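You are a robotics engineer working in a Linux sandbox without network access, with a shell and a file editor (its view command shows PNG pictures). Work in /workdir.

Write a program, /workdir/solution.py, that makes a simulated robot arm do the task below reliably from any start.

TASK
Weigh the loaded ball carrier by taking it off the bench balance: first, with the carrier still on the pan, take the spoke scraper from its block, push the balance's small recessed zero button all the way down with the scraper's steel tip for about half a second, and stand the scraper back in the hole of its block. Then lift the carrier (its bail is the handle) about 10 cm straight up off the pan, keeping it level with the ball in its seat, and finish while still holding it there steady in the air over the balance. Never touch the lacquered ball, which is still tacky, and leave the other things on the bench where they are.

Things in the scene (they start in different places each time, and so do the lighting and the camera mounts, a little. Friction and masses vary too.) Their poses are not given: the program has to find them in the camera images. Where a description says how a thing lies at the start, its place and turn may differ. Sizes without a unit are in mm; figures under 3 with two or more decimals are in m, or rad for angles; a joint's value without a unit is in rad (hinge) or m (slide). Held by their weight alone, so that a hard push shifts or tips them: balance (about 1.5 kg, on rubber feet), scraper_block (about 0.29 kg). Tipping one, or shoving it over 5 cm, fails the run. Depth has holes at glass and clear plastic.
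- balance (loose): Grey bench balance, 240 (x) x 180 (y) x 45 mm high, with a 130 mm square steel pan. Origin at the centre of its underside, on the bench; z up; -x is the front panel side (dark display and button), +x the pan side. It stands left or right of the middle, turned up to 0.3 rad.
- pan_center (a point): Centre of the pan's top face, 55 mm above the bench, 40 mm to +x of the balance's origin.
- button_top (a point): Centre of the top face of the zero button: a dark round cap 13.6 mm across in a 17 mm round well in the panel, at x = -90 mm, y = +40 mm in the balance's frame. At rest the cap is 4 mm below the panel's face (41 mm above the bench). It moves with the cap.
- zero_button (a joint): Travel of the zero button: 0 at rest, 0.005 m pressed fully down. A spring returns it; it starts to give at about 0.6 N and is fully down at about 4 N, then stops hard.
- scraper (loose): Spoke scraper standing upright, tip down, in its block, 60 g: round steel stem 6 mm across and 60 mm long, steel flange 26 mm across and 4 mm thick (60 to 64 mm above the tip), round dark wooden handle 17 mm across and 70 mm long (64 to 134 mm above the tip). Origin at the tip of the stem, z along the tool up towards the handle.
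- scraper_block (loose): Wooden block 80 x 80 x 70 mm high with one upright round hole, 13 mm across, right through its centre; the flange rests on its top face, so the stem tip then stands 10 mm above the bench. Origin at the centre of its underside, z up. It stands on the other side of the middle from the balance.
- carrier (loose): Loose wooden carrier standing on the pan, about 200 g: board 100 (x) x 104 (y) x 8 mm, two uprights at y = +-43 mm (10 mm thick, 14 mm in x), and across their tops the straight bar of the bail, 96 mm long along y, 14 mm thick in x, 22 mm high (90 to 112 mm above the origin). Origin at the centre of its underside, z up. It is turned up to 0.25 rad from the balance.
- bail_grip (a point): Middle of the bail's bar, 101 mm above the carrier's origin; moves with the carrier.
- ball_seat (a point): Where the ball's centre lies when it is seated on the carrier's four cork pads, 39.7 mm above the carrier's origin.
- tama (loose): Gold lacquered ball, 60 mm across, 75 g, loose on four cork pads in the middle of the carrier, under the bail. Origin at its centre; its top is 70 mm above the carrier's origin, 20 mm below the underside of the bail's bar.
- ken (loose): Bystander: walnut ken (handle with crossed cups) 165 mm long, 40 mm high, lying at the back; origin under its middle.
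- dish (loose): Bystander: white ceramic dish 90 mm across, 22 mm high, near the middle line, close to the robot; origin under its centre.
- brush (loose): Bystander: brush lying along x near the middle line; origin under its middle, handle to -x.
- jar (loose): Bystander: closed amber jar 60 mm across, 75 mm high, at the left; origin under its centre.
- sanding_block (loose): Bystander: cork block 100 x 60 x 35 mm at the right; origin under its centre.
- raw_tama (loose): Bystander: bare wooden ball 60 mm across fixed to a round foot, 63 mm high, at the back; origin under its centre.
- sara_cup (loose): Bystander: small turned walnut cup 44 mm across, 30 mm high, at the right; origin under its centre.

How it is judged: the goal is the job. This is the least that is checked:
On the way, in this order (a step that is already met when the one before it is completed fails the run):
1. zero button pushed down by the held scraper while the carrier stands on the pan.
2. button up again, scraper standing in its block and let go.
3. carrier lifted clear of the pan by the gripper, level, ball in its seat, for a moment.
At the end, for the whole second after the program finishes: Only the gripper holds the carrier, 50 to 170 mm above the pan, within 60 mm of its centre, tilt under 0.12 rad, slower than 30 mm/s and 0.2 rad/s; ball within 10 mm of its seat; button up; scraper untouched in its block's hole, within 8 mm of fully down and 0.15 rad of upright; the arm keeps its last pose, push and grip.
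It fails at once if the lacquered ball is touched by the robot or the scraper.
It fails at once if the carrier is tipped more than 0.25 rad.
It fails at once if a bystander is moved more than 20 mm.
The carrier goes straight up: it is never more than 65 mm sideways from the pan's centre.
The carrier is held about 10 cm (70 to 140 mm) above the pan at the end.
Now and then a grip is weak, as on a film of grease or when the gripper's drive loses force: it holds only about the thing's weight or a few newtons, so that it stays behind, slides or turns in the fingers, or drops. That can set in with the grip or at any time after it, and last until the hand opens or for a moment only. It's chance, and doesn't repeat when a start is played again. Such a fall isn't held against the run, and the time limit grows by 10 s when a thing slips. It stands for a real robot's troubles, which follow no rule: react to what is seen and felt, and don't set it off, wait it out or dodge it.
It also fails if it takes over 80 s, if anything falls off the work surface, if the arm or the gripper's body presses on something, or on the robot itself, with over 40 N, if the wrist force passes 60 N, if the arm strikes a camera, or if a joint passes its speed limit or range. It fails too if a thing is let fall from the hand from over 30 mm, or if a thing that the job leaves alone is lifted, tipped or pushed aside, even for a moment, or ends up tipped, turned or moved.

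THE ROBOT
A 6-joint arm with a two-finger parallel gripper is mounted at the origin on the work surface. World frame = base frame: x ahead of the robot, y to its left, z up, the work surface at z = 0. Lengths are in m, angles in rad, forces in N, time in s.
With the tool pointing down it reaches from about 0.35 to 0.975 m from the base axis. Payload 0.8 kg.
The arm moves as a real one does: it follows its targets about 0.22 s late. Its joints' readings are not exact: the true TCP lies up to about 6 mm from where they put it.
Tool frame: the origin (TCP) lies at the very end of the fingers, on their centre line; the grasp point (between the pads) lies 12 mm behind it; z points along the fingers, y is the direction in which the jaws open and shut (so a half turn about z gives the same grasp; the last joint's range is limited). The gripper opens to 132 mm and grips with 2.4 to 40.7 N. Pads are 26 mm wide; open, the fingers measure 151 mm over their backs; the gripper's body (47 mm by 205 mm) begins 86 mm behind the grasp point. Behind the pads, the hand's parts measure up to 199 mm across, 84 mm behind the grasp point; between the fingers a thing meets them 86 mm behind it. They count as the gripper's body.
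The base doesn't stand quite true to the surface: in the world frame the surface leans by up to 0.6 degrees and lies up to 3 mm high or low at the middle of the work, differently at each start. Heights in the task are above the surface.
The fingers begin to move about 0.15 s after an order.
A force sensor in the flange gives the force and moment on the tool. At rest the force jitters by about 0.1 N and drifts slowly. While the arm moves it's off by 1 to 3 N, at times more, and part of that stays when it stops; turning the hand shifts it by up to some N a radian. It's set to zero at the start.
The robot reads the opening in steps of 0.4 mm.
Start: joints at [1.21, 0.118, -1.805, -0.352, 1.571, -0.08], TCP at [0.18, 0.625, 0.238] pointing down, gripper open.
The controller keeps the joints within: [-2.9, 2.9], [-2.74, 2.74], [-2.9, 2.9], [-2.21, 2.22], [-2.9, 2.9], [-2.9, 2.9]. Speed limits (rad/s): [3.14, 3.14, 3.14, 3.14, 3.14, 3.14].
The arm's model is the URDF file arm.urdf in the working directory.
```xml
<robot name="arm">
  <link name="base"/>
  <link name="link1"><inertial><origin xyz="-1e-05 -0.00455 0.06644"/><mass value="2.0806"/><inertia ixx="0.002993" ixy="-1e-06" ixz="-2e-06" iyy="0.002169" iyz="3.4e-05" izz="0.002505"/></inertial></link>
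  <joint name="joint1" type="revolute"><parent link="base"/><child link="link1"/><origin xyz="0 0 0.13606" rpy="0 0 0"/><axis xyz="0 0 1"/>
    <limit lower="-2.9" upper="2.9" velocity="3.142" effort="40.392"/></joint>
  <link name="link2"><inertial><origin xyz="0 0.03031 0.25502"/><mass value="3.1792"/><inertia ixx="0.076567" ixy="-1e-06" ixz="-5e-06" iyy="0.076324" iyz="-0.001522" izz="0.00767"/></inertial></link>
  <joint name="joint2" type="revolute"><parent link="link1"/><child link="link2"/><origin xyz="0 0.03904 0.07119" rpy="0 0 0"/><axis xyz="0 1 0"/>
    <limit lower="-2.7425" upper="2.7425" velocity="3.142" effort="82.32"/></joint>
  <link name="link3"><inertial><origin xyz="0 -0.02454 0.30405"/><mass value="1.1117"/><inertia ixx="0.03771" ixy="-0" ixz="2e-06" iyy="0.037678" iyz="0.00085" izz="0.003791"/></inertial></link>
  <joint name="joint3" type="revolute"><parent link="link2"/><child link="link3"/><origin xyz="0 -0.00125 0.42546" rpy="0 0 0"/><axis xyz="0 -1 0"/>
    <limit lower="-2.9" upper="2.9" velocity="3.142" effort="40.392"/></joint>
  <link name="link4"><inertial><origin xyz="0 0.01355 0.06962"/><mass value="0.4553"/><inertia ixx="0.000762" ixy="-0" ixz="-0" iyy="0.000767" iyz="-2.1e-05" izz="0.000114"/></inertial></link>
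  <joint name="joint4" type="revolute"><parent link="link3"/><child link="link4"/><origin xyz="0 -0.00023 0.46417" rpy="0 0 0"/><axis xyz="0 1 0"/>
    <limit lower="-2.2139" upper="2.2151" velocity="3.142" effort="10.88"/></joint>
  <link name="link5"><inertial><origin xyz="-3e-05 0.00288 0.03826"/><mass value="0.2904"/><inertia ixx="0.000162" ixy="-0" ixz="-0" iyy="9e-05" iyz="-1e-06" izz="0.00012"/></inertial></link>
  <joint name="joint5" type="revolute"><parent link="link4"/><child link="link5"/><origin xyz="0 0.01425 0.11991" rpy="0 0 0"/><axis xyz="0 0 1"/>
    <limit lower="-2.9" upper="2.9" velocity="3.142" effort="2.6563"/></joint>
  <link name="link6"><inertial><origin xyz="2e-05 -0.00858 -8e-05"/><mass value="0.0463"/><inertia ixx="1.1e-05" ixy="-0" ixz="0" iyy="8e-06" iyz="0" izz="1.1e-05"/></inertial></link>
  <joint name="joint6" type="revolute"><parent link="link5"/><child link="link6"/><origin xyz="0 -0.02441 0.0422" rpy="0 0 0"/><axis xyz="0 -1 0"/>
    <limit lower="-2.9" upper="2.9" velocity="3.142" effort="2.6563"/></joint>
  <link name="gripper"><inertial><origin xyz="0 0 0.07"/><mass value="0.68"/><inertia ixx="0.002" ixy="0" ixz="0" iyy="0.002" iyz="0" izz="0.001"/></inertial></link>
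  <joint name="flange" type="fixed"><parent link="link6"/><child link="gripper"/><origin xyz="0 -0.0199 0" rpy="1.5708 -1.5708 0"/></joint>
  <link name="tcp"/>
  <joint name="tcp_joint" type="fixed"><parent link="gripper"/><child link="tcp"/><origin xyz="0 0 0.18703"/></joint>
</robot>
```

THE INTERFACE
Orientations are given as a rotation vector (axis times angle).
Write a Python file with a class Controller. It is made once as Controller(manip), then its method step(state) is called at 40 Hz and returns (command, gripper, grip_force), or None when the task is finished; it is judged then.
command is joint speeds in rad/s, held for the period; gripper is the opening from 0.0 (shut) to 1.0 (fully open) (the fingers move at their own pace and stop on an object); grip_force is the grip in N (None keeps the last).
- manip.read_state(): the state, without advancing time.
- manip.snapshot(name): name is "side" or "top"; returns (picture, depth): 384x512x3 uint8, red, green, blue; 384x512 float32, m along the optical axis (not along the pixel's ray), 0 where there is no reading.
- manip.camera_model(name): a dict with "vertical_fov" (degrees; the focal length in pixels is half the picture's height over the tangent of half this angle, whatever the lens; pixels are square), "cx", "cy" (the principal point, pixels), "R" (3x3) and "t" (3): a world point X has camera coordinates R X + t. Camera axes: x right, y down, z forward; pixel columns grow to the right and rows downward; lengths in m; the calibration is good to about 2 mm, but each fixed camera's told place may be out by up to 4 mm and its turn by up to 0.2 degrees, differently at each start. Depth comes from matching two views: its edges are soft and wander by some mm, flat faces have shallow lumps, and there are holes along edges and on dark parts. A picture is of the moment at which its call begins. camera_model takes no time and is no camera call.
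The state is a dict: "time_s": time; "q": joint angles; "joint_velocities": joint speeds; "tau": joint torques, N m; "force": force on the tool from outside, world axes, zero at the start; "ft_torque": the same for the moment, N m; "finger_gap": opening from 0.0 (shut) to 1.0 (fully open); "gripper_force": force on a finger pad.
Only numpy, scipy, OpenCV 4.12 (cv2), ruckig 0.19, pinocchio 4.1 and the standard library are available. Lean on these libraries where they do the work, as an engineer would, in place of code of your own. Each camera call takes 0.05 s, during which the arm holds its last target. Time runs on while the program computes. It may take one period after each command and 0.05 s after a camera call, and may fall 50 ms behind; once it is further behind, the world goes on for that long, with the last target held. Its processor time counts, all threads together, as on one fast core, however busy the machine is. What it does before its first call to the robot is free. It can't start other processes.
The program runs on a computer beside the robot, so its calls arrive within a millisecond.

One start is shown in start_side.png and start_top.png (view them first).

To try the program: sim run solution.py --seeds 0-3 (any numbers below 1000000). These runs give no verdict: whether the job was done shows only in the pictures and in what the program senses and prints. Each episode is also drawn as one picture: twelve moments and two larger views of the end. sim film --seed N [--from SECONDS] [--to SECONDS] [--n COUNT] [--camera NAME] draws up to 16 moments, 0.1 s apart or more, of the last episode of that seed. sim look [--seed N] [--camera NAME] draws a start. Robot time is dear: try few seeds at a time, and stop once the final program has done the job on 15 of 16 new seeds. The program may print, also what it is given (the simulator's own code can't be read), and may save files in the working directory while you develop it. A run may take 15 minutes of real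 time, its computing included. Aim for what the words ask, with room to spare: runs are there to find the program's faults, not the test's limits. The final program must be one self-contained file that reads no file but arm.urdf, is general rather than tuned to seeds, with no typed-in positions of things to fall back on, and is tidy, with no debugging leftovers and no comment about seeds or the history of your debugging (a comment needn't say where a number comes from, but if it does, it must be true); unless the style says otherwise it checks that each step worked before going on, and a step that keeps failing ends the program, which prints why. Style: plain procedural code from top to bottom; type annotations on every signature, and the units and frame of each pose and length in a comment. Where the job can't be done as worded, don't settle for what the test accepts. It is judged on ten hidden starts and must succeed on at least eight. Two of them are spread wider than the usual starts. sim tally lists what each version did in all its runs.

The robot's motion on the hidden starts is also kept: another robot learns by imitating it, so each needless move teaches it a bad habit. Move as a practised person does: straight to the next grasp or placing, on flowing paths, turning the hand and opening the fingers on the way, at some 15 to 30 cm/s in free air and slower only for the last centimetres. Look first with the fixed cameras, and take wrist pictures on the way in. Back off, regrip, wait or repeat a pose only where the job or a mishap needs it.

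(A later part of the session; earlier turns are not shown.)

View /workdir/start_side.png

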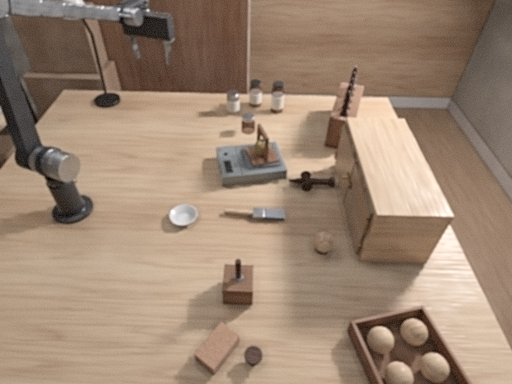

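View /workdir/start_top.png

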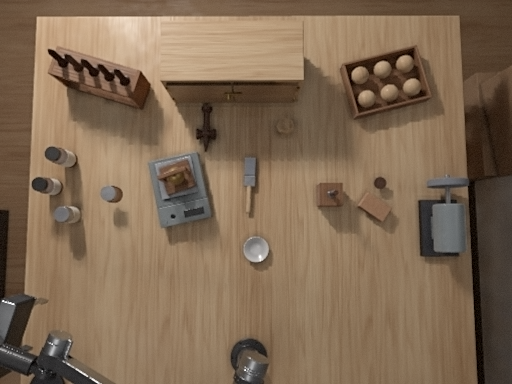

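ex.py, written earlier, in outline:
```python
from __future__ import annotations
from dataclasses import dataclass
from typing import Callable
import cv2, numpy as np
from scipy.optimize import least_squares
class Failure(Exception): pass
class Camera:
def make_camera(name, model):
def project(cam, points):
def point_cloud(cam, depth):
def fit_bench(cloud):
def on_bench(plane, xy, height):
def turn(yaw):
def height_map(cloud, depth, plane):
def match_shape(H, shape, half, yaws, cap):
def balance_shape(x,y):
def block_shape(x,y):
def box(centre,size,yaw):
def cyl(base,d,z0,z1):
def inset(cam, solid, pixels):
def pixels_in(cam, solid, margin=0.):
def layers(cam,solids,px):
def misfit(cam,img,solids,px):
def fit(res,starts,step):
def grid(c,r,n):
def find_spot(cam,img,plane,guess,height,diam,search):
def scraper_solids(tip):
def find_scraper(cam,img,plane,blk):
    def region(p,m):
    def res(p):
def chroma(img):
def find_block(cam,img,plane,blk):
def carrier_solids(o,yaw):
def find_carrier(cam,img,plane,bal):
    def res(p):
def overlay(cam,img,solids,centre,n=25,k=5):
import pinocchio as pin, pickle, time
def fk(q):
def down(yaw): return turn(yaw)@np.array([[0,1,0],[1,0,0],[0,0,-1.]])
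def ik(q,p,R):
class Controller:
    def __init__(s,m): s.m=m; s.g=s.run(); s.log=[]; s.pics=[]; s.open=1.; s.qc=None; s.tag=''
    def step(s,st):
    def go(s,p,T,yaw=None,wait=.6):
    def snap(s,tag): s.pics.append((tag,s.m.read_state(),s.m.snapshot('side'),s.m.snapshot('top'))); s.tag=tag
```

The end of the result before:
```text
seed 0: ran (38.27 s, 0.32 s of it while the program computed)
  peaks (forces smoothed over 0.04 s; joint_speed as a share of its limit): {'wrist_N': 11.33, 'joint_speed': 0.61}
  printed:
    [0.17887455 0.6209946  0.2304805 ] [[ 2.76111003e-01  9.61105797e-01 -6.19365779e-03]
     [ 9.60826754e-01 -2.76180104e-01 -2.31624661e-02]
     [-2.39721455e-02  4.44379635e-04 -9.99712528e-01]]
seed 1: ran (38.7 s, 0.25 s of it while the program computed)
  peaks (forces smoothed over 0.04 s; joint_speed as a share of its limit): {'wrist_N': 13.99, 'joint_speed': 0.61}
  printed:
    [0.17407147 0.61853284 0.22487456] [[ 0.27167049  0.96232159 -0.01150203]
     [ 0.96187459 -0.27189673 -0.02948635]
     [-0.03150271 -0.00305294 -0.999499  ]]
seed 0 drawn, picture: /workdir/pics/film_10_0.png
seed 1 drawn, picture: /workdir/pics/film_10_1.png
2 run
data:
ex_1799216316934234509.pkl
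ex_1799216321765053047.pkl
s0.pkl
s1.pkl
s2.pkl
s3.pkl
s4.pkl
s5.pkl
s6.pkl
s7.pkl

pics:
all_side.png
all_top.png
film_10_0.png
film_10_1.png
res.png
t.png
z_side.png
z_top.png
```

View /workdir/pics/film_10_0.png

```bash
cd /workdir; cat > t2.py <<'E'
from ex import *
import glob
np.set_printoptions(suppress=True,linewidth=200,precision=2)
for n,f in enumerate(sorted(glob.glob('data/ex_*'))):
    log,pics,info=pickle.load(open(f,'rb')); print(info['b'],info['k'])
    rows=[]
    for c,j in(('side',2),('top',3)):
        cam=make_camera(c,info[c]); row=[]
        for p in pics:
            if p[0] in('around','closed','hover','hover90','pressed','overhole','bail'):
                P,R=fk(p[1]['q'])
                row.append(overlay(cam,p[j][0],[cyl(P,.002,0,0)],P+UP*(0.01 if c=='side' else .1),n=45,k=5))
        rows+= [np.hstack(row[:4]),np.hstack(row[4:]+[row[0]*0])]
    cv2.imwrite(f'pics/e{n}.png',np.vstack(rows))
    for l in log[::6]:
        P,R=fk(l['q']);Pc,Rc=fk(l['qc'])
        if n==0:print('%.2f'%l['time_s'],l['tag'],Pc*1000,(P-Pc)*1000,(l['q']-l['qc'])*1000,l['force'],'%.1f %.1f'%(l['finger_gap']*132,l['gripper_force']))
E
python3 t2.py
```

View /workdir/pics/e0.png

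View /workdir/pics/e1.png

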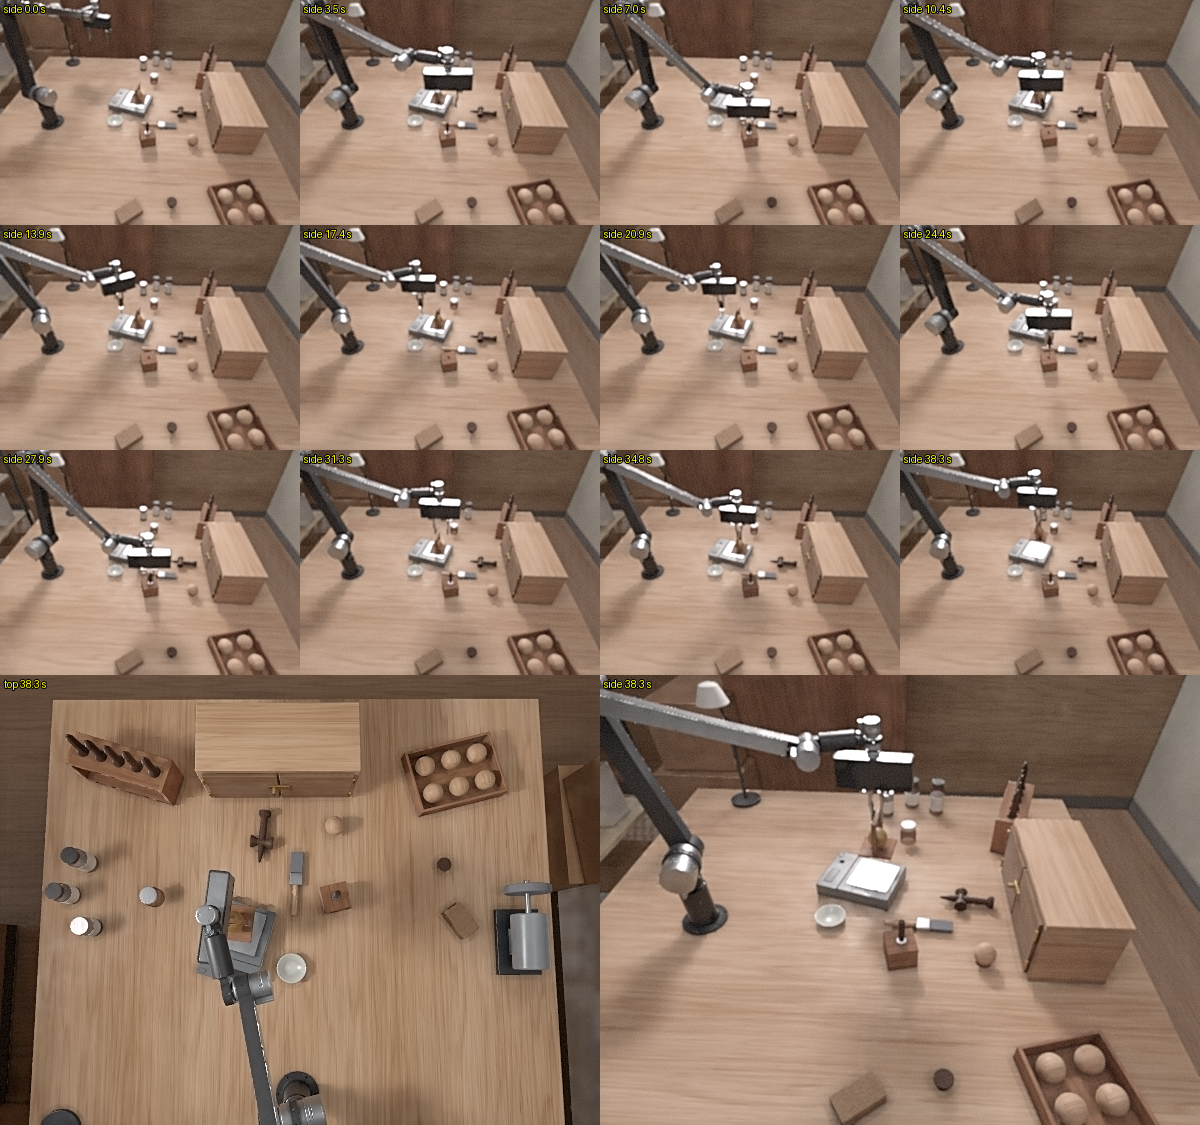

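```text
[0.38 0.25] [ 0.57 -0.12  0.21]
0.00  [178.87 620.99 230.48] [0. 0. 0.] [0. 0. 0. 0. 0. 0.] [0. 0. 0.] 131.9 0.0
0.52 start [179.33 620.14 230.5 ] [0.27 3.22 1.46] [ 1.93 10.84 20.13 21.84 -1.57  2.38] [-0.17  0.1  -1.43] 131.9 0.0
0.67 start [182.25 614.65 230.61] [-2.16 11.26  7.26] [ 9.08 11.61 24.36 -1.15  0.81 10.11] [-0.27  0.51  0.78] 109.7 0.0
0.82 start [189.38 601.28 230.89] [-10.07  19.74   6.75] [25.29 23.64 34.44 -7.43  2.19 25.77] [-1.06  0.68  0.61] 79.2 0.0
0.97 start [201.73 578.09 231.37] [-15.36  31.6    7.48] [ 41.68  43.09  54.39 -10.99   2.14  48.7 ] [-1.4   0.03 -0.75] 60.6 0.0
1.12 start [219.72 544.31 232.06] [-23.08  45.88   7.3 ] [ 63.06  66.41  75.1  -14.51  10.67  77.79] [-2.01  1.91 -0.  ] 59.4 0.0
1.27 start [243.22 500.18 232.98] [-28.99  60.07   7.41] [ 91.08  88.38  91.5  -21.27   7.99 112.51] [-1.41  1.16  0.26] 59.4 0.0
1.42 start [271.67 446.77 234.08] [-34.85  74.31   8.15] [125.23 104.2   98.87 -33.6    7.72 152.12] [-1.68  1.01 -1.23] 59.4 0.0
1.57 start [304.13 385.82 235.34] [-39.95  85.78   8.1 ] [163.3  108.42  93.78 -43.28   7.63 194.61] [-2.24  1.09  0.28] 59.4 0.0
1.72 start [339.42 319.57 236.7 ] [-43.39  94.56   8.16] [200.9   95.43  76.42 -48.71   7.49 234.78] [-0.07  3.24 -0.16] 59.4 0.0
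1.87 start [376.17 250.58 238.13] [-45.12  99.91   7.93] [230.    62.68  48.6  -44.61   7.24 263.33] [-0.32  0.59  0.14] 59.4 0.0
2.02 start [412.92 181.59 239.55] [-45.14 101.61   7.62] [241.65  14.66  14.99 -30.93   6.97 274.07] [-1.24  0.45  0.51] 59.4 0.0
2.17 start [448.21 115.33 240.92] [-43.52  99.31   7.42] [231.47 -36.36 -18.91 -14.15   6.26 263.58] [-2.68  0.75 -0.66] 59.4 0.0
2.32 start [480.67  54.38 242.18] [-44.41  89.57   2.83] [202.57 -81.6  -57.9    1.08  -4.37 233.72] [-2.73  2.53  2.62] 59.4 0.0
2.47 start [509.12   0.98 243.28] [-41.18  78.59   2.14] [ 159.99 -104.94  -79.89    4.43   -1.84  193.06] [-1.75  1.26  0.46] 59.4 0.0
2.62 start [532.62 -43.15 244.19] [-36.12  63.06   2.96] [ 115.5  -109.35  -87.34    1.91   -4.13  150.4 ] [-2.24  0.31 -0.33] 59.4 0.0
2.77 start [550.61 -76.93 244.89] [-30.2   47.88   3.79] [ 80.23 -99.61 -83.28  -3.91  -7.65 109.11] [-0.44  2.31 -1.93] 59.4 0.0
2.92 start [ 562.97 -100.12  245.37] [-23.45  33.07   4.28] [ 49.68 -81.43 -70.32  -8.81  -4.72  73.03] [-0.47  0.74 -0.46] 59.4 0.0
3.07 start [ 570.09 -113.5   245.65] [-16.74  18.16   4.71] [ 24.86 -60.17 -52.29 -11.96  -5.11  42.85] [-2.    0.89  0.23] 59.4 0.0
3.22 start [ 573.01 -118.98  245.76] [-8.14  7.63  6.12] [  9.24 -36.98 -29.14 -13.94  -1.5   21.6 ] [-2.62 -0.51  0.81] 59.4 0.0
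3.37 start [ 573.47 -119.84  245.78] [-1.22  1.66  7.12] [  1.86 -19.15 -10.68 -14.59   0.65   7.46] [-2.9  -0.77 -0.1 ] 59.4 0.0
3.52 start [ 573.47 -119.84  241.88] [ 1.96  0.04 11.09] [  0.34 -14.4    2.78  -6.04   1.74   1.78] [-2.99  1.07 -0.22] 59.4 0.0
3.67 start [ 573.47 -119.84  223.76] [ 4.09 -0.5  27.65] [  0.4  -25.75  28.85  28.5    2.05   0.34] [-3.14  0.4  -0.35] 59.4 0.0
3.82 start [ 573.47 -119.84  196.5 ] [ 9.01 -1.94 48.5 ] [  0.43 -42.5   56.04  58.38   2.19   0.1 ] [-0.48 -0.05  1.59] 59.4 0.0
3.97 start [ 573.47 -119.84  174.06] [ 6.52 -1.12 43.23] [  0.54 -44.76  47.49  64.12   2.17  -0.04] [-2.82  0.28 -0.8 ] 59.4 0.0
4.12 start [ 573.47 -119.84  165.95] [ 6.78 -1.19 28.92] [  0.53 -29.55  29.24  31.21   2.22  -0.05] [-1.48 -0.97  0.12] 59.4 0.0
4.27 start [ 573.47 -119.84  165.78] [ 5.84 -0.93 15.03] [  0.4  -14.17  11.89   0.27   2.45  -0.06] [-1.87 -0.43  0.03] 59.4 0.0
4.42 start [ 573.47 -119.84  165.78] [ 5.25 -1.23 10.43] [ -0.33  -9.5    5.3  -11.24   2.32  -0.04] [-2.96  0.64 -0.25] 59.4 0.0
4.57 start [ 573.47 -119.84  165.78] [ 4.73 -1.31  8.85] [ -0.7   -8.39   2.79 -14.26   2.28  -0.04] [-2.07  0.19  0.27] 59.4 0.0
4.72 start [ 573.47 -119.84  165.78] [ 4.41 -1.28  8.17] [ -0.81  -8.02   1.76 -14.97   2.29  -0.05] [-2.54  0.29  0.53] 59.4 0.0
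4.97 above [ 573.47 -119.84  165.09] [ 4.17 -1.19  8.38] [ -0.83  -8.69   1.9  -13.45   2.43  -0.07] [-2.48  0.27  0.32] 59.4 0.0
5.12 above [ 573.47 -119.84  157.5 ] [ 4.39 -1.23 15.42] [ -0.83 -18.08   9.33   2.63   2.54  -0.04] [-3.01  0.11  0.28] 59.4 0.0
5.27 above [ 573.47 -119.84  140.38] [ 4.68 -1.24 27.14] [ -0.72 -35.19  20.72  30.41   2.59  -0.07] [-1.76 -0.8   0.78] 59.4 0.0
5.42 above [ 573.47 -119.84  118.33] [ 4.68 -1.1  35.27] [ -0.5  -50.09  26.62  52.2    2.57  -0.06] [-3.08  0.69 -0.62] 59.4 0.0
5.57 above [ 573.47 -119.84   98.82] [ 4.55 -0.93 34.9 ] [ -0.29 -53.18  23.76  54.11   2.6   -0.07] [-3.04 -0.61  1.09] 59.4 0.0
5.72 above [ 573.47 -119.84   87.91] [ 4.31 -0.86 26.02] [ -0.3  -40.67  15.09  34.49   2.62  -0.06] [-1.52 -0.91  0.81] 59.4 0.0
5.87 above [ 573.47 -119.84   85.78] [ 4.36 -0.87 14.79] [ -0.3  -21.39   6.37   6.22   2.62  -0.04] [-1.81 -0.3   0.43] 59.4 0.0
6.02 above [ 573.47 -119.84   85.78] [ 4.87 -1.03  9.71] [ -0.3  -11.55   2.81  -9.11   2.62   0.19] [-2.52  0.89  0.23] 59.4 0.0
6.17 above [ 573.47 -119.84   85.78] [ 5.13 -1.09  8.46] [ -0.27  -8.92   1.88 -13.76   2.63   0.18] [-2.62  0.74  0.19] 59.4 0.0
6.32 above [ 573.47 -119.84   85.78] [ 5.02 -1.27  7.98] [ -0.61  -8.18   1.43 -14.87   2.6    0.18] [-2.32  0.45  0.03] 59.4 0.0
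6.47 above [ 573.47 -119.84   85.78] [ 4.87 -1.42  7.74] [ -0.93  -7.93   1.19 -15.07   2.6    0.18] [-2.34  0.59  0.3 ] 59.4 0.0
6.72 around [ 573.47 -119.84   85.78] [ 4.79 -1.42  7.57] [ -0.96  -7.74   1.07 -15.11   2.58   0.18] [-2.36  0.55  0.22] 59.4 0.0
6.87 around [ 573.47 -119.84   85.78] [ 4.64 -1.51  7.48] [ -0.95  -7.74   1.08 -14.53   2.     0.18] [-3.02  1.05  0.59] 37.2 0.0
7.02 around [ 573.47 -119.84   85.78] [ 3.68 -1.06  6.29] [ -2.08  -7.2    0.16 -12.13   5.53   0.47] [-3.27  0.57 -2.71] 16.2 29.6
7.17 around [ 573.47 -119.84   85.78] [ 3.96 -1.46  6.6 ] [ -0.93  -7.16   0.23 -13.91   1.29   0.5 ] [-1.92  1.05 -1.11] 16.2 29.7
7.32 around [ 573.47 -119.84   85.78] [ 4.42 -1.37  6.95] [ -0.88  -7.19   0.46 -15.21   2.12   0.48] [-1.8   0.23 -1.03] 16.2 29.7
7.47 around [ 573.47 -119.84   85.78] [ 4.42 -1.39  6.94] [ -0.88  -7.18   0.4  -15.36   2.01   0.5 ] [-1.93 -0.01 -1.09] 16.2 29.7
7.62 around [ 573.47 -119.84   85.78] [ 4.1  -1.28  6.58] [ -0.84  -7.07  -0.03 -14.95   1.97   0.49] [-1.89  0.59 -1.08] 16.2 29.7
7.77 around [ 573.47 -119.84   85.78] [ 4.13 -1.27  6.61] [ -0.85  -7.08  -0.01 -15.02   2.1    0.49] [-1.87  0.84 -1.06] 16.2 29.7
8.02 closed [ 573.47 -119.84   88.44] [ 4.15 -1.27  3.97] [ -0.84  -2.22  -1.76 -21.7    2.07   0.49] [-2.17  0.17 -0.63] 16.2 29.7
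8.17 closed [ 573.47 -119.84  102.09] [ 3.81 -1.17 -9.86] [ -0.86  22.03 -10.96 -53.04   2.12   0.49] [-1.42  0.09 -0.45] 16.2 29.7
8.32 closed [ 573.47 -119.84  126.46] [ -1.05   0.13 -29.8 ] [ -1.11  46.48 -31.13 -84.34   2.04   0.54] [-2.21 -0.18 -1.38] 16.2 29.7
8.47 closed [ 573.47 -119.84  154.03] [  0.37  -0.26 -35.39] [  -1.09   52.2   -40.16 -103.91    2.14    0.49] [-3.03 -0.22 -1.22] 16.2 29.7
8.62 closed [ 573.47 -119.84  175.43] [  0.84  -0.41 -31.19] [ -1.04  41.4  -40.26 -94.87   1.97   0.48] [-2.26 -1.52 -1.83] 16.2 29.7
8.77 closed [ 573.47 -119.84  184.92] [  1.38  -0.52 -17.44] [ -0.92  20.7  -27.96 -64.44   1.93   0.5 ] [-0.85  0.12 -1.11] 16.2 29.7
8.92 closed [ 573.47 -119.84  185.78] [ 2.06 -0.44 -3.11] [ -0.48   2.7  -12.1  -32.93   1.98   0.5 ] [-2.9   0.11  0.01] 16.2 29.7
9.07 closed [ 573.47 -119.84  185.78] [ 2.94 -0.36  3.7 ] [  0.1   -4.55  -3.88 -19.87   1.95   0.5 ] [-3.2  -0.5  -0.95] 16.2 29.7
9.22 closed [ 573.47 -119.84  185.78] [ 3.23 -0.34  5.61] [  0.16  -6.41  -1.37 -16.05   2.24   0.49] [-2.76 -0.31 -1.01] 16.2 29.7
9.37 closed [ 573.47 -119.84  185.78] [ 3.66 -0.46  6.72] [  0.17  -7.14   0.05 -15.21   2.24   0.48] [-1.93  0.44 -0.99] 16.2 29.7
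9.62 out [ 573.44 -119.78  185.78] [ 3.97 -0.58  7.36] [  0.11  -7.46   0.89 -15.02   2.31   0.43] [-2.2   0.06 -1.05] 16.2 29.7
9.77 out [ 571.8  -116.68  185.8 ] [ 5.58 -3.7   7.49] [ -4.22  -2.54   6.17 -14.86   2.29  -3.88] [-2.73 -0.06 -1.01] 16.2 29.7
9.92 out [ 565.6  -104.89  185.88] [ 11.67 -15.5    9.57] [-20.76  13.2   25.64 -14.64   1.89 -17.8 ] [-2.38  0.3  -0.98] 16.2 29.7
10.07 out [553.37 -81.65 186.04] [ 21.75 -32.73  13.99] [-46.11  35.21  53.84 -17.26   1.44 -38.65] [-1.44  0.24 -1.24] 16.2 29.7
10.22 out [535.08 -46.91 186.28] [ 27.5  -45.81   9.5 ] [-70.74  59.34  67.54 -19.01   1.11 -65.51] [-3.38 -0.22 -1.11] 16.2 29.7
10.37 out [511.83  -2.73 186.59] [ 35.03 -57.66   8.8 ] [-98.44  76.09  77.35 -25.33   2.1  -95.63] [-1.83 -1.65 -1.99] 16.2 29.7
10.52 out [485.47  47.36 186.94] [ 40.92 -66.55   8.95] [-126.9    80.72   76.48  -31.38    2.53 -125.03] [-1.84 -1.29 -0.67] 16.2 29.7
10.67 out [458.31  98.98 187.3 ] [ 43.78 -70.05   9.04] [-149.     70.43   64.04  -34.08    2.99 -147.75] [-0.59 -1.37  1.8 ] 16.2 29.7
10.82 out [432.74 147.56 187.63] [ 43.12 -67.52   9.03] [-157.7    47.96   44.62  -31.63    3.51 -157.07] [-3.06 -2.61 -0.57] 16.2 29.7
10.97 out [410.97 188.93 187.92] [ 38.7  -58.49   8.93] [-146.36   21.53   24.73  -25.55    3.41 -148.38] [-1.37  0.41 -1.14] 16.2 29.7
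11.12 out [394.63 219.97 188.14] [ 29.06 -39.33   8.92] [-111.28   -0.06    9.62  -19.27   15.8  -123.24] [-4.24 -1.23 -1.09] 16.2 29.7
11.27 out [384.47 239.27 188.27] [ 20.7  -26.68   8.87] [-74.92 -11.21   2.03 -15.69   5.15 -85.16] [-3.3   0.11  0.23] 16.2 29.7
11.42 out [380.04 247.7  188.33] [10.4  -9.07  8.92] [-36.25 -14.34  -0.04 -14.61  16.16 -46.7 ] [-2.54 -1.2  -1.99] 16.2 29.7
11.57 out [379.31 249.09 188.34] [4.22 0.21 8.88] [ -9.16 -14.76  -0.35 -14.49  10.63 -17.39] [-2.65  0.65 -0.7 ] 16.2 29.7
11.72 out [379.31 249.09 185.9 ] [ 2.64  2.66 10.85] [ -1.1  -16.67   3.39  -7.89   7.32  -4.53] [-1.96 -0.01 -0.18] 16.2 29.7
11.87 out [379.31 249.09 174.58] [ 3.81  1.81 19.94] [ -0.77 -26.87  18.77  19.44   1.09  -0.84] [-3.02  0.01 -0.62] 16.2 29.7
12.02 out [379.31 249.09 157.54] [ 4.39  1.96 28.25] [ -0.73 -39.65  30.41  44.09   0.47   0.04] [-2.62 -1.08 -0.95] 16.2 29.7
12.17 out [379.31 249.09 143.52] [ 4.04  1.78 26.76] [ -0.76 -40.99  27.57  45.26   0.52   0.24] [-2.63  0.02 -1.53] 16.2 29.7
12.32 out [379.31 249.09 138.45] [ 3.6   1.78 17.17] [ -0.78 -26.88  14.89  20.35   1.41   0.26] [-1.99  0.91 -0.75] 16.2 29.7
12.47 out [379.31 249.09 138.34] [3.75 1.97 9.65] [ -0.78 -13.52   5.28  -3.56   1.86   0.25] [-2.49  1.08 -0.32] 16.2 29.7
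12.62 out [379.31 249.09 138.34] [4.12 2.23 7.66] [ -0.76  -9.27   2.57 -12.27   2.1    0.25] [-2.08  0.59  0.04] 16.2 29.7
12.77 out [379.31 249.09 138.34] [4.12 2.27 7.05] [ -0.75  -8.23   1.67 -14.49   2.23   0.24] [-2.09  0.59 -0.13] 16.2 29.7
12.92 out [379.31 249.09 138.34] [4.06 2.24 6.79] [ -0.75  -7.91   1.32 -15.     2.23   0.25] [-2.07  0.34 -0.26] 16.2 29.7
13.17 hover [379.31 249.09 138.34] [3.96 2.21 6.61] [ -0.74  -7.74   1.09 -15.1    2.3    4.46] [-1.93  0.59  0.12] 16.2 29.7
13.32 hover [379.31 249.09 138.34] [3.94 2.19 6.56] [ -0.75  -7.7    1.04 -15.1    2.27  51.45] [-2.12 -0.21  0.02] 16.2 29.7
13.47 hover [379.31 249.09 138.34] [3.89 2.26 6.55] [ -0.73  -7.69   1.03 -15.1    2.6  146.96] [-3.71  0.66  0.11] 16.2 29.7
13.62 hover [379.31 249.09 138.34] [3.9  2.25 6.54] [ -0.75  -7.68   1.03 -15.08   2.59 262.32] [-4.02  0.38 -1.52] 16.2 29.7
13.77 hover [379.31 249.09 138.34] [3.91 2.25 6.55] [ -0.77  -7.69   1.04 -15.1    2.61 362.18] [-5.38 -0.53  0.89] 16.2 29.7
13.92 hover [379.31 249.09 138.34] [3.9  2.27 6.55] [ -0.72  -7.69   1.03 -15.11   2.58 407.34] [-7.66 -2.89 -0.87] 16.2 29.7
14.07 hover [379.31 249.09 138.34] [3.9  2.25 6.53] [ -0.73  -7.67   1.02 -15.1    2.54 390.34] [-7.68 -1.88  0.69] 16.2 29.7
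14.22 hover [379.31 249.09 138.34] [3.9  2.26 6.55] [ -0.73  -7.69   1.03 -15.12   2.58 311.45] [-8.47 -4.94 -0.67] 16.2 29.7
14.37 hover [379.31 249.09 138.34] [3.91 2.25 6.55] [ -0.75  -7.69   1.03 -15.11   2.55 202.71] [-9.64 -6.26 -0.48] 16.2 29.7
14.52 hover [379.31 249.09 138.34] [3.91 2.25 6.55] [ -0.73  -7.7    1.03 -15.11   2.53  93.05] [-9.27 -6.82 -0.08] 16.2 29.7
14.67 hover [379.31 249.09 138.34] [3.92 2.24 6.54] [ -0.76  -7.67   1.03 -15.1    2.51  28.42] [-9.15 -7.69 -0.67] 16.2 29.7
14.82 hover [379.31 249.09 138.34] [3.91 2.24 6.54] [ -0.75  -7.68   1.03 -15.09   2.51   7.48] [-9.41 -7.97 -0.59] 16.2 29.7
14.97 hover [379.31 249.09 138.34] [3.92 2.24 6.54] [ -0.75  -7.67   1.03 -15.11   2.5    1.87] [-9.27 -8.21 -0.52] 16.2 29.7
15.12 hover [379.31 249.09 138.34] [3.92 2.24 6.56] [ -0.76  -7.69   1.04 -15.1    2.51   0.5 ] [-9.3  -8.21 -0.64] 16.2 29.7
15.37 hover90 [379.31 249.09 138.34] [3.9  2.25 6.54] [ -0.75  -7.67   1.02 -15.11   2.56  -3.99] [-9.44 -8.18 -0.73] 16.2 29.7
15.52 hover90 [379.31 249.09 138.34] [3.9  2.25 6.54] [ -0.75  -7.69   1.02 -15.11   2.55 -51.04] [-9.97 -8.67 -0.51] 16.2 29.7
15.67 hover90 [379.31 249.09 138.34] [3.92 2.24 6.55] [  -0.76   -7.69    1.03  -15.12    2.54 -146.57] [-8.17 -7.66 -1.35] 16.2 29.7
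15.82 hover90 [379.31 249.09 138.34] [3.91 2.23 6.54] [  -0.75   -7.69    1.01  -15.11    2.5  -259.56] [-9.32 -6.96 -0.56] 16.2 29.7
15.97 hover90 [379.31 249.09 138.34] [3.91 2.24 6.55] [  -0.74   -7.69    1.04  -15.1     2.51 -352.16] [-8.88 -4.83 -1.33] 16.2 29.7
16.12 hover90 [379.31 249.09 138.34] [3.91 2.24 6.55] [  -0.74   -7.69    1.03  -15.1     2.49 -397.32] [-7.71 -3.73  0.04] 16.2 29.7
16.27 hover90 [379.31 249.09 138.34] [3.92 2.24 6.55] [  -0.75   -7.69    1.03  -15.13    2.5  -380.32] [-6.49 -2.86 -0.78] 16.2 29.7
16.42 hover90 [379.31 249.09 138.34] [3.92 2.23 6.55] [  -0.74   -7.67    1.04  -15.12    2.43 -301.3 ] [-6.77 -2.06 -0.1 ] 16.2 29.7
16.57 hover90 [379.31 249.09 138.34] [3.91 2.23 6.54] [  -0.75   -7.68    1.03  -15.09    2.47 -192.56] [-4.48  0.27 -0.39] 16.2 29.7
16.72 hover90 [379.31 249.09 138.34] [3.91 2.23 6.54] [ -0.76  -7.67   1.03 -15.09   2.51 -82.91] [-3.32  1.37 -0.94] 16.2 29.7
16.87 hover90 [379.31 249.09 138.34] [3.91 2.24 6.54] [ -0.75  -7.66   1.04 -15.09   2.51 -19.03] [-2.04  0.14 -0.03] 16.2 29.7
17.02 hover90 [379.31 249.09 138.34] [3.91 2.23 6.55] [ -0.75  -7.7    1.04 -15.08   2.49  -2.2 ] [-2.22 -0.15 -0.21] 16.2 29.7
17.17 hover90 [379.31 249.09 138.34] [3.91 2.24 6.54] [ -0.75  -7.68   1.02 -15.1    2.51   1.17] [-2.29  0.05  0.14] 16.2 29.7
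17.32 hover90 [379.31 249.09 138.34] [3.91 2.24 6.55] [ -0.75  -7.69   1.04 -15.09   2.52   1.37] [-2.16 -0.05 -0.17] 16.2 29.7
17.47 hover90 [379.31 249.09 138.34] [3.9  2.25 6.54] [ -0.73  -7.69   1.02 -15.1    2.52   1.37] [-2.28 -0.37 -0.14] 16.2 29.7
17.62 hover90 [379.31 249.09 138.34] [3.92 2.24 6.54] [ -0.76  -7.67   1.04 -15.1    2.52   1.38] [-2.41 -0.21 -0.47] 16.2 29.7
17.77 hover90 [379.31 249.09 138.34] [3.91 2.24 6.55] [ -0.75  -7.68   1.03 -15.1    2.53   0.98] [-2.76 -0.11 -0.45] 16.2 29.7
18.02 hover0 [379.31 249.09 136.84] [3.94 2.24 8.03] [ -0.75 -10.39   2.82 -10.66   2.46   0.48] [-2.89  0.03 -0.53] 16.2 29.7
18.17 hover0 [379.31 249.09 135.34] [3.92 2.16 8.41] [ -0.78 -11.2    3.33  -9.04   2.23   0.37] [-2.15  0.35 -0.9 ] 16.2 29.7
18.32 hover0 [379.31 249.09 133.84] [3.87 2.13 8.44] [ -0.77 -11.45   3.27  -8.72   2.21   0.29] [-2.31 -0.35 -0.46] 16.2 29.7
< truncated lines 118-123 >
...  3.42  -8.47   2.26   0.22] [-2.39  0.93  0.11] 16.2 29.7
19.37 hover0 [379.31 249.09 123.34] [4.04 2.24 8.64] [ -0.74 -11.9    3.41  -8.47   2.26   0.22] [-2.99 -0.02 -1.05] 16.2 29.7
19.52 hover0 [379.31 249.09 121.84] [4.06 2.25 8.66] [ -0.75 -11.96   3.39  -8.45   2.27   0.23] [-2.1   0.45  0.09] 16.2 29.7
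19.67 hover0 [379.31 249.09 120.34] [4.07 2.26 8.66] [ -0.74 -11.97   3.39  -8.45   2.25   0.23] [-2.41  1.16 -0.06] 16.2 29.7
19.82 hover0 [379.31 249.09 118.84] [5.03 2.78 9.92] [ -0.68 -12.5    4.83  -9.83   2.31   0.18] [-3.08 -0.14  2.21] 16.2 29.7
19.97 hover0 [379.31 249.09 117.34] [ 6.05  3.33 11.31] [ -0.75 -13.19   6.42 -11.09   2.58   0.15] [-3.29 -0.42  4.68] 16.2 29.8
20.12 hover0 [379.31 249.09 116.09] [ 7.03  3.94 12.44] [ -0.71 -13.37   7.68 -13.27   2.96   0.1 ] [-3.99 -0.18  7.33] 16.2 29.8
20.27 hover0 [379.31 249.09 116.09] [ 7.89  4.45 12.38] [ -0.71 -11.33   7.72 -18.29   3.27  -3.26] [-4.1  -0.92  8.03] 16.2 29.8
20.42 hover0 [379.31 249.09 116.09] [ 8.13  4.66 12.37] [ -0.7  -10.67   7.76 -19.83   3.57 -11.33] [-4.44 -1.29  8.87] 16.2 29.8
20.57 hover0 [379.31 249.09 116.09] [ 8.28  4.68 12.36] [ -0.76 -10.42   7.73 -20.58   3.49 -11.16] [-3.93 -1.15  8.4 ] 16.2 29.8
20.72 hover0 [379.31 249.09 116.09] [ 8.28  4.71 12.37] [ -0.68 -10.39   7.73 -20.69   3.44 -11.11] [-3.93 -1.02  8.49] 16.2 29.8
20.87 hover0 [379.31 249.09 116.09] [ 8.3   4.71 12.37] [ -0.73 -10.37   7.76 -20.67   3.49 -11.11] [-4.06 -0.95  8.4 ] 16.2 29.8
21.12 pressed [379.31 249.09 118.24] [ 8.28  4.71 10.21] [ -0.71  -5.9    5.44 -27.44   3.47 -11.1 ] [-4.14 -0.8   8.3 ] 16.2 29.8
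21.27 pressed [379.31 249.09 132.39] [ 8.04  4.4  -3.91] [ -0.85  21.67 -10.02 -68.82   3.04 -10.97] [-2.17  0.07  7.36] 16.2 29.7
21.42 pressed [379.31 249.09 156.44] [  1.05   0.5  -27.66] [  -3.68   48.21  -40.43 -101.49    7.07   -8.71] [-1.43  1.96  1.26] 16.2 29.7
21.57 pressed [379.31 249.09 178.28] [ -2.68  -3.64 -37.45] [  -3.91   49.32  -56.27 -102.81   -1.27   -8.74] [-2.43  1.39 -2.15] 16.2 29.7
21.72 pressed [379.31 249.09 187.83] [ -0.56  -2.82 -24.1 ] [ -3.84  27.73 -40.08 -71.1   -2.33  -8.77] [-2.52  0.19 -0.46] 16.2 29.7
21.87 pressed [379.4  248.91 188.34] [ 0.05 -2.2  -9.78] [ -3.39   7.39 -20.61 -34.16  -2.    -5.15] [-2.26  0.11  0.65] 16.2 29.7
22.02 pressed [381.63 244.68 188.31] [0.09 3.97 0.4 ] [  7.4   -1.3   -6.14 -20.84   0.77   7.35] [-2.23  0.63 -0.88] 16.2 29.7
22.17 pressed [388.78 231.1  188.22] [-6.52 17.81  3.81] [ 40.55  -2.55  -0.2  -16.87   2.56  35.31] [-2.66  0.48 -1.13] 16.2 29.7
22.32 pressed [402.05 205.88 188.04] [-13.83  33.75   5.66] [ 77.2   -4.61   1.76 -15.44   7.23  72.12] [-1.95  1.88  0.07] 16.2 29.7
22.47 pressed [421.26 169.37 187.79] [-20.78  49.21   6.82] [114.14 -13.76  -2.44 -12.34   7.34 110.43] [-3.93  1.59 -0.76] 16.2 29.7
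22.62 pressed [445.18 123.93 187.47] [-28.31  62.51   7.46] [144.01 -36.82 -16.97  -3.82   7.24 140.77] [-5.46  0.27  0.28] 16.2 29.7
22.77 pressed [471.84  73.27 187.12] [-32.31  72.15   8.96] [158.34 -64.67 -35.13   4.06   7.34 155.6 ] [-3.45  0.2   0.85] 16.2 29.7
22.92 pressed [498.9   21.84 186.76] [-33.62  75.84   9.32] [154.54 -88.95 -55.68   7.7    6.91 152.32] [-3.38  1.48  1.23] 16.2 29.7
23.07 pressed [523.98 -25.8  186.43] [-31.84  72.86   9.79] [ 135.72 -102.48  -70.73    6.15    5.82  134.09] [-4.23  0.86  2.1 ] 16.2 29.7
23.22 pressed [544.94 -65.63 186.15] [-27.54  61.45  10.17] [ 107.99 -101.48  -75.14    0.79   -4.39  107.04] [-2.81  0.39 -0.33] 16.2 29.7
23.37 pressed [560.27 -94.76 185.95] [-21.21  44.62  10.38] [ 71.32 -87.31 -66.89  -5.1   -2.47  77.08] [-1.52  1.91  0.27] 16.2 29.7
23.52 pressed [ 569.4  -112.12  185.83] [-13.96  25.62  10.38] [ 37.86 -64.75 -48.38  -9.11  -2.03  48.54] [-2.48  2.07 -1.12] 16.2 29.7
23.67 pressed [ 573.04 -119.02  185.78] [-6.33  9.35  9.69] [ 16.27 -38.88 -25.82 -12.58  -9.63  24.42] [-4.94  0.13 -1.21] 16.2 29.7
23.82 pressed [ 573.47 -119.84  185.76] [0.25 3.13 8.28] [  4.29 -19.05  -8.83 -13.7    2.47   8.61] [-1.43  0.4  -0.93] 16.2 29.7
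23.97 pressed [ 573.47 -119.84  181.21] [ 2.74 -0.35 12.23] [  0.82 -16.42   3.39  -4.05  -0.07   2.45] [-2.66  0.58 -1.31] 16.2 29.7
24.12 pressed [ 573.47 -119.84  168.44] [ 4.73 -0.28 22.64] [  1.29 -26.2   18.04  18.36   1.5    0.7 ] [-2.4   0.94 -0.5 ] 16.2 29.7
24.27 pressed [ 573.47 -119.84  157.71] [ 9.29 -1.28 29.24] [  1.56 -28.3   27.83  19.46   2.35   0.3 ] [-1.61  0.13  0.51] 16.2 29.7
24.42 pressed [ 573.47 -119.84  155.78] [ 5.69 -0.82 16.04] [  0.66 -16.37  12.55   3.78   2.06   0.22] [-2.63 -0.02 -0.33] 16.2 29.7
24.57 pressed [ 573.47 -119.84  155.78] [ 5.35 -1.24 10.7 ] [ -0.2   -9.98   5.58 -10.39   2.12   0.2 ] [-2.13  1.24  0.12] 16.2 29.7
24.72 pressed [ 573.47 -119.84  155.78] [ 4.64 -1.29  8.62] [ -0.66  -8.33   2.62 -13.75   2.17   0.21] [-3.42  0.51 -0.49] 16.2 29.7
24.87 pressed [ 573.47 -119.84  155.78] [ 4.51 -1.28  8.15] [ -0.81  -7.98   1.79 -14.93   2.44   0.2 ] [-2.97  0.65 -0.45] 16.2 29.7
25.12 overhole [ 573.47 -119.84  155.03] [ 4.27 -1.21  8.46] [ -0.83  -8.82   1.96 -13.28   2.47   0.2 ] [-2.74  0.21 -0.45] 16.2 29.7
25.27 overhole [ 573.47 -119.84  150.53] [ 4.49 -1.27 12.43] [ -0.83 -14.21   5.97  -4.66   2.5    0.2 ] [-2.5  -0.28 -0.46] 16.2 29.7
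25.42 overhole [ 573.47 -119.84  146.03] [ 4.2  -1.19 13.41] [ -0.83 -16.17   6.87  -0.66   2.47   0.21] [-1.9   0.79 -0.22] 16.2 29.7
25.57 overhole [ 573.47 -119.84  141.53] [ 4.24 -1.21 13.71] [ -0.84 -16.77   7.09   0.21   2.46   0.21] [-2.08 -0.26 -0.8 ] 16.2 29.7
25.72 overhole [ 573.47 -119.84  137.03] [ 4.28 -1.21 13.81] [ -0.82 -17.08   7.05   0.5    2.44   0.18] [-3.32  0.8   0.41] 16.2 29.7
25.87 overhole [ 573.47 -119.84  132.53] [ 4.22 -1.35 13.79] [ -0.78 -17.3    6.9    0.8    1.7    0.19] [-2.53  0.4  -0.36] 16.2 29.7
26.02 overhole [ 573.47 -119.84  128.03] [ 4.25 -1.41 13.81] [ -0.81 -17.52   6.76   0.8    1.56   0.17] [-2.81  0.38  0.48] 16.2 29.7
26.17 overhole [ 573.47 -119.84  123.53] [ 4.27 -1.4  13.79] [ -0.84 -17.7    6.59   0.88   1.68   0.18] [-2.64 -0.03 -0.94] 16.2 29.7
26.32 overhole [ 573.47 -119.84  119.03] [ 4.29 -1.4  13.77] [ -0.86 -17.89   6.4    0.95   1.77   0.17] [-3.03 -0.19 -0.62] 16.2 29.7
26.47 overhole [ 573.47 -119.84  114.53] [ 4.33 -1.4  13.76] [ -0.87 -18.05   6.26   1.01   1.85   0.18] [-2.36 -0.18 -0.13] 16.2 29.7
26.62 overhole [ 573.47 -119.84  110.03] [ 4.34 -1.39 13.73] [ -0.86 -18.22   6.06   1.06   1.9    0.16] [-3.63  0.25 -0.53] 16.2 29.7
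26.77 overhole [ 573.47 -119.84  105.53] [ 4.36 -1.37 13.72] [ -0.86 -18.41   5.88   1.1    1.97   0.13] [-2.94 -0.33 -0.49] 16.2 29.7
26.92 overhole [ 573.47 -119.84  101.03] [ 4.45 -1.34 13.73] [ -0.85 -18.57   5.72   0.95   2.2    0.14] [-3.2   0.54 -0.65] 16.2 29.8
27.07 overhole [ 573.47 -119.84   96.53] [ 4.68 -1.36 13.92] [ -0.86 -18.77   5.83   0.75   2.41   0.16] [-2.29  0.32 -0.65] 16.2 29.8
27.22 overhole [ 573.47 -119.84   92.03] [ 4.67 -1.35 13.86] [ -0.85 -18.92   5.6    0.83   2.45   0.15] [-3.23  0.76 -0.36] 16.2 29.8
27.37 overhole [ 573.47 -119.84   87.53] [ 4.67 -1.34 13.83] [ -0.84 -19.1    5.39   0.91   2.45   0.13] [-3.15  0.05 -0.62] 16.2 29.8
27.52 overhole [ 573.47 -119.84   83.03] [ 4.8  -1.34 13.88] [ -0.83 -19.23   5.3    0.69   2.61   0.16] [-2.65  1.11  0.39] 16.2 29.8
27.67 overhole [ 573.47 -119.84   78.53] [ 4.9  -1.34 13.95] [ -0.83 -19.44   5.23   0.66   2.73   0.14] [-3.49  0.48 -0.52] 16.2 29.8
27.82 overhole [ 573.47 -119.84   74.03] [ 7.77 -1.99 17.45] [ -0.2  -21.44   8.58  -2.99   2.02  -1.81] [-4.76  0.98  5.65] 16.2 29.8
28.07 in [ 573.47 -119.84   74.03] [11.81 -2.85 17.33] [  1.22 -14.48  10.55 -20.49  -0.09  -2.02] [-5.76  0.9  11.27] 16.6 30.0
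28.22 in [ 573.47 -119.84   74.03] [4.57 2.22 6.36] [  2.32  -7.5   -0.89 -14.67   9.01  -1.08] [-3.54  0.87 -1.16] 38.8 0.0
28.37 in [ 573.47 -119.84   74.03] [5.5  2.39 7.13] [  4.66  -7.38   0.21 -16.36   4.94  -0.5 ] [-2.69  0.74  0.42] 58.2 0.0
28.52 in [ 573.47 -119.84   74.03] [6.7  3.   7.99] [  5.27  -7.35   1.38 -18.01   7.39  -0.19] [-2.47 -0.72  0.35] 59.4 0.0
28.67 in [ 573.47 -119.84   74.03] [ 5.11 -0.46  7.3 ] [  1.73  -7.16   0.85 -16.22   0.1   -0.05] [-1.83  0.68  0.22] 59.4 0.0
28.82 in [ 573.47 -119.84   74.03] [ 3.91 -1.69  6.42] [ -0.19  -6.95  -0.24 -15.02  -1.59   0.22] [-2.97  0.49 -0.91] 59.4 0.0
28.97 in [ 573.47 -119.84   77.8 ] [ 3.99 -2.2   2.84] [ -1.05   0.12  -2.27 -24.64  -1.42   0.13] [-2.12  0.75  0.46] 59.4 0.0
29.12 in [ 573.47 -119.84   97.14] [  2.65  -1.88 -16.57] [ -1.4   33.65 -14.56 -64.42  -0.92   0.16] [-1.14  0.25  0.43] 59.4 0.0
29.27 in [ 573.47 -119.84  131.7 ] [ -1.22  -0.39 -41.12] [  -1.27   65.65  -40.13 -112.58    0.04    0.15] [-2.54 -0.22 -0.66] 59.4 0.0
29.42 in [ 573.47 -119.84  170.78] [ -0.05  -0.61 -51.26] [  -1.3    73.31  -56.85 -139.99    0.69    0.17] [-2.76 -0.47  1.61] 59.4 0.0
29.57 in [ 573.47 -119.84  201.1 ] [  0.9   -0.88 -45.6 ] [  -1.26   56.42  -58.78 -127.62    0.67    0.15] [-2.76  0.39  0.12] 59.4 0.0
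29.72 in [ 573.47 -119.84  214.56] [  1.53  -1.07 -26.2 ] [ -1.25  28.02 -40.61 -84.3    0.65   0.16] [-2.58  0.82 -1.06] 59.4 0.0
29.87 in [ 573.46 -119.79  215.78] [ 1.31 -1.02 -7.54] [ -1.32   5.51 -18.69 -40.54   0.75   0.07] [-2.86  0.45 -0.31] 59.4 0.0
30.02 in [ 572.85 -117.32  215.8 ] [ 2.55 -3.52  1.41] [ -5.1   -0.78  -4.59 -22.25   1.51  -4.34] [-2.12  0.3  -0.63] 59.4 0.0
30.17 in [ 570.55 -107.92  215.86] [  4.58 -12.82   4.64] [-19.13   4.32   7.38 -17.01   0.56 -18.52] [-1.65  0.2  -0.04] 59.4 0.0
30.32 in [566.   -89.39 215.99] [  9.13 -28.51   8.96] [-44.04  14.46  24.73 -16.21   1.66 -40.8 ] [-2.04  0.   -0.39] 59.4 0.0
30.47 in [559.21 -61.69 216.19] [ 15.37 -38.99  13.1 ] [-63.67  23.37  39.48 -18.     8.47 -66.91] [-1.44 -0.48  0.09] 59.4 0.0
30.62 in [550.58 -26.47 216.44] [ 16.42 -47.26   9.51] [-79.66  29.83  39.31 -17.5    4.42 -92.64] [-3.09 -0.99 -0.76] 59.4 0.0
30.77 in [540.79  13.46 216.72] [ 19.06 -54.81  10.  ] [ -96.77   28.9    38.26  -19.07    4.   -113.64] [-3.38  1.63 -0.19] 59.4 0.0
30.92 in [530.71  54.61 217.02] [ 20.2  -58.13   9.94] [-106.84   21.89   31.31  -19.06    2.36 -125.97] [-1.77 -0.91 -0.22] 59.4 0.0
31.07 in [521.21  93.34 217.29] [ 20.1  -56.17   9.99] [-107.36   10.97   21.62  -18.08    2.56 -126.73] [-2.98 -0.37  0.44] 59.4 0.0
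31.22 in [513.13 126.32 217.52] [ 18.49 -48.77  10.06] [ -96.     -0.02   12.25  -16.66    2.53 -115.13] [-0.38  0.05  0.36] 59.4 0.0
31.37 in [507.06 151.07 217.7 ] [ 14.79 -33.9   10.12] [-68.74  -7.86   5.72 -15.42   2.54 -93.01] [-2.97 -0.24 -0.14] 59.4 0.0
31.52 in [503.29 166.46 217.81] [ 11.25 -22.03  10.15] [-45.39 -11.46   2.75 -14.78   0.95 -63.99] [-2.43 -0.02  1.85] 59.4 0.0
31.67 in [501.64 173.18 217.86] [ 6.36 -6.43 10.08] [-20.37 -12.92   1.36 -14.54  13.46 -35.11] [-0.59  1.2   0.15] 59.4 0.0
31.82 in [501.37 174.29 217.87] [ 4.07 -0.33 10.03] [ -6.19 -13.15   1.1  -14.51   8.72 -13.01] [-0.76  0.85  0.62] 59.4 0.0
31.97 in [501.37 174.29 215.95] [ 3.64  0.97 11.61] [ -1.8  -14.34   3.99  -9.89   4.5   -3.4 ] [-1.4   0.09  0.2 ] 59.4 0.0
32.12 in [501.37 174.29 206.12] [ 4.09  0.91 19.28] [ -1.54 -21.18  16.85  11.61   3.24  -0.6 ] [-1.55  0.29  0.72] 59.4 0.0
32.27 in [501.37 174.29 188.57] [ 4.25  0.85 28.54] [ -1.55 -32.75  29.5   36.95   2.84   0.08] [-0.93 -0.    0.66] 59.4 0.0
32.42 in [501.37 174.29 168.72] [ 4.26  0.8  33.16] [ -1.55 -41.52  34.14  51.71   2.62   0.22] [-1.83  0.19  1.3 ] 59.4 0.0
32.57 in [501.37 174.29 153.32] [ 4.04  0.75 29.8 ] [ -1.56 -40.34  28.45  46.72   2.65   0.26] [-1.39  0.18  0.96] 59.4 0.0
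32.72 in [501.37 174.29 146.48] [ 3.93  0.73 20.24] [ -1.56 -28.06  16.44  23.21   2.66   0.27] [-0.85  0.8   1.36] 59.4 0.0
32.87 in [501.37 174.29 145.87] [ 4.07  0.86 11.48] [ -1.06 -14.73   6.25  -1.21   1.91   0.25] [-1.65  0.04  0.  ] 59.4 0.0
33.02 in [501.37 174.29 145.87] [4.44 1.17 8.6 ] [ -0.61  -9.67   2.84 -11.51   1.81   0.26] [-1.87  0.42  0.75] 59.4 0.0
33.17 in [501.37 174.29 145.87] [4.48 1.22 7.79] [ -0.51  -8.37   1.78 -14.3    1.77   0.26] [-1.13  0.69  0.87] 59.4 0.0
33.32 in [501.37 174.29 145.87] [4.41 1.21 7.45] [ -0.51  -7.98   1.36 -14.95   1.77   0.26] [-1.18  0.36  1.  ] 59.4 0.0
33.57 bail [501.37 174.29 145.87] [4.32 1.17 7.21] [ -0.53  -7.75   1.1  -15.1    1.75   0.27] [-1.24  0.73  0.68] 59.4 0.0
33.72 bail [501.37 174.29 145.87] [4.29 1.17 7.16] [ -0.51  -7.7    1.05 -15.11   1.76   0.26] [-1.04  0.72  0.62] 55.0 0.0
33.87 bail [501.37 174.29 145.87] [3.66 1.9  6.94] [ -0.56  -7.94   1.02 -13.14   5.55  -0.51] [-2.6   0.26  0.85] 26.9 0.3
34.02 bail [501.37 174.29 145.87] [4.09 1.56 7.05] [ -1.38  -7.76   0.88 -14.8    5.57  10.97] [-1.65  0.3   0.09] 13.9 29.8
34.17 bail [501.37 174.29 145.87] [4.17 1.52 7.01] [ -1.45  -7.62   0.8  -15.27   5.51  11.11] [-1.2   0.36 -0.03] 13.9 29.9
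34.32 bail [501.37 174.29 145.87] [4.13 1.53 7.03] [ -1.35  -7.67   0.91 -14.94   5.36  11.15] [-1.08  0.32 -0.62] 13.9 29.9
34.47 bail [501.37 174.29 145.87] [4.15 1.53 7.02] [ -1.39  -7.62   0.9  -15.03   5.42  11.16] [-0.78  0.26 -0.32] 13.9 29.9
34.62 bail [501.37 174.29 145.87] [4.14 1.54 7.02] [ -1.34  -7.63   0.89 -15.02   5.34  11.16] [-0.92  0.41 -0.08] 13.9 29.9
34.77 bail [501.37 174.29 145.9 ] [4.15 1.52 6.98] [ -1.39  -7.56   0.87 -15.09   5.39  11.16] [-0.9   0.47  0.  ] 13.9 29.9
34.92 bail [501.37 174.29 147.79] [4.15 1.53 5.1 ] [ -1.35  -4.56  -1.15 -20.13   5.34  11.18] [-0.85  0.36  0.06] 13.9 29.9
35.07 bail [501.37 174.29 154.54] [ 3.99  1.65 -1.67] [ -1.34   5.96  -8.24 -36.84   5.98   6.59] [-0.67  0.64 -0.35] 13.9 29.8
35.22 bail [501.37 174.29 166.85] [  0.6    0.75 -14.14] [ -1.65  19.11 -22.96 -53.88   6.3    3.57] [-1.06  0.57 -0.81] 13.9 29.8
35.37 bail [501.37 174.29 183.51] [ -3.53  -1.52 -25.56] [ -0.62  27.09 -38.23 -63.8   -1.38   1.86] [-1.38 -0.08 -3.9 ] 13.9 29.8
35.52 bail [501.37 174.29 202.1 ] [  2.35   0.93 -21.06] [ -0.36  26.15 -34.91 -79.18   2.36   0.96] [-1.03  0.18 -2.46] 13.9 29.8
35.67 bail [501.37 174.29 219.71] [  3.15   0.62 -19.27] [ -0.53  21.57 -34.91 -77.21   0.63   0.73] [-1.43  0.27 -2.9 ] 13.9 29.8
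35.82 bail [501.37 174.29 233.68] [  3.29   0.94 -15.18] [ -0.5   14.72 -31.24 -68.22   1.76   0.61] [-1.51  0.76 -4.03] 13.9 29.8
35.97 bail [501.37 174.29 242.32] [ 3.62  1.27 -7.88] [ -0.43   6.54 -21.76 -52.52   2.64   0.48] [-1.24  0.29 -2.35] 13.9 29.8
36.12 bail [501.37 174.29 245.6 ] [ 3.54  0.95 -0.66] [ -0.54  -0.73 -11.15 -34.5    1.66   0.19] [-1.65 -0.1  -2.84] 13.9 29.8
36.27 bail [501.37 174.29 245.87] [3.34 1.1  4.44] [ -0.49  -5.41  -3.27 -21.53   2.34   0.22] [-2.06  0.37 -3.53] 13.9 29.8
36.42 bail [501.37 174.29 245.87] [3.1  1.11 5.96] [ -0.47  -6.88  -0.67 -16.49   2.6    0.23] [-2.17  0.81 -3.7 ] 13.9 29.8
36.57 bail [501.37 174.29 245.87] [3.21 0.89 6.52] [ -0.56  -7.26   0.25 -15.28   1.76   0.22] [-1.7   0.62 -3.22] 13.9 29.8
36.72 bail [501.37 174.29 245.87] [3.25 1.16 6.88] [ -0.48  -7.49   0.72 -15.04   2.68   0.23] [-2.15  0.55 -3.36] 13.9 29.8
[ 0.48 -0.13] [ 0.49  0.15 -0.08]
```

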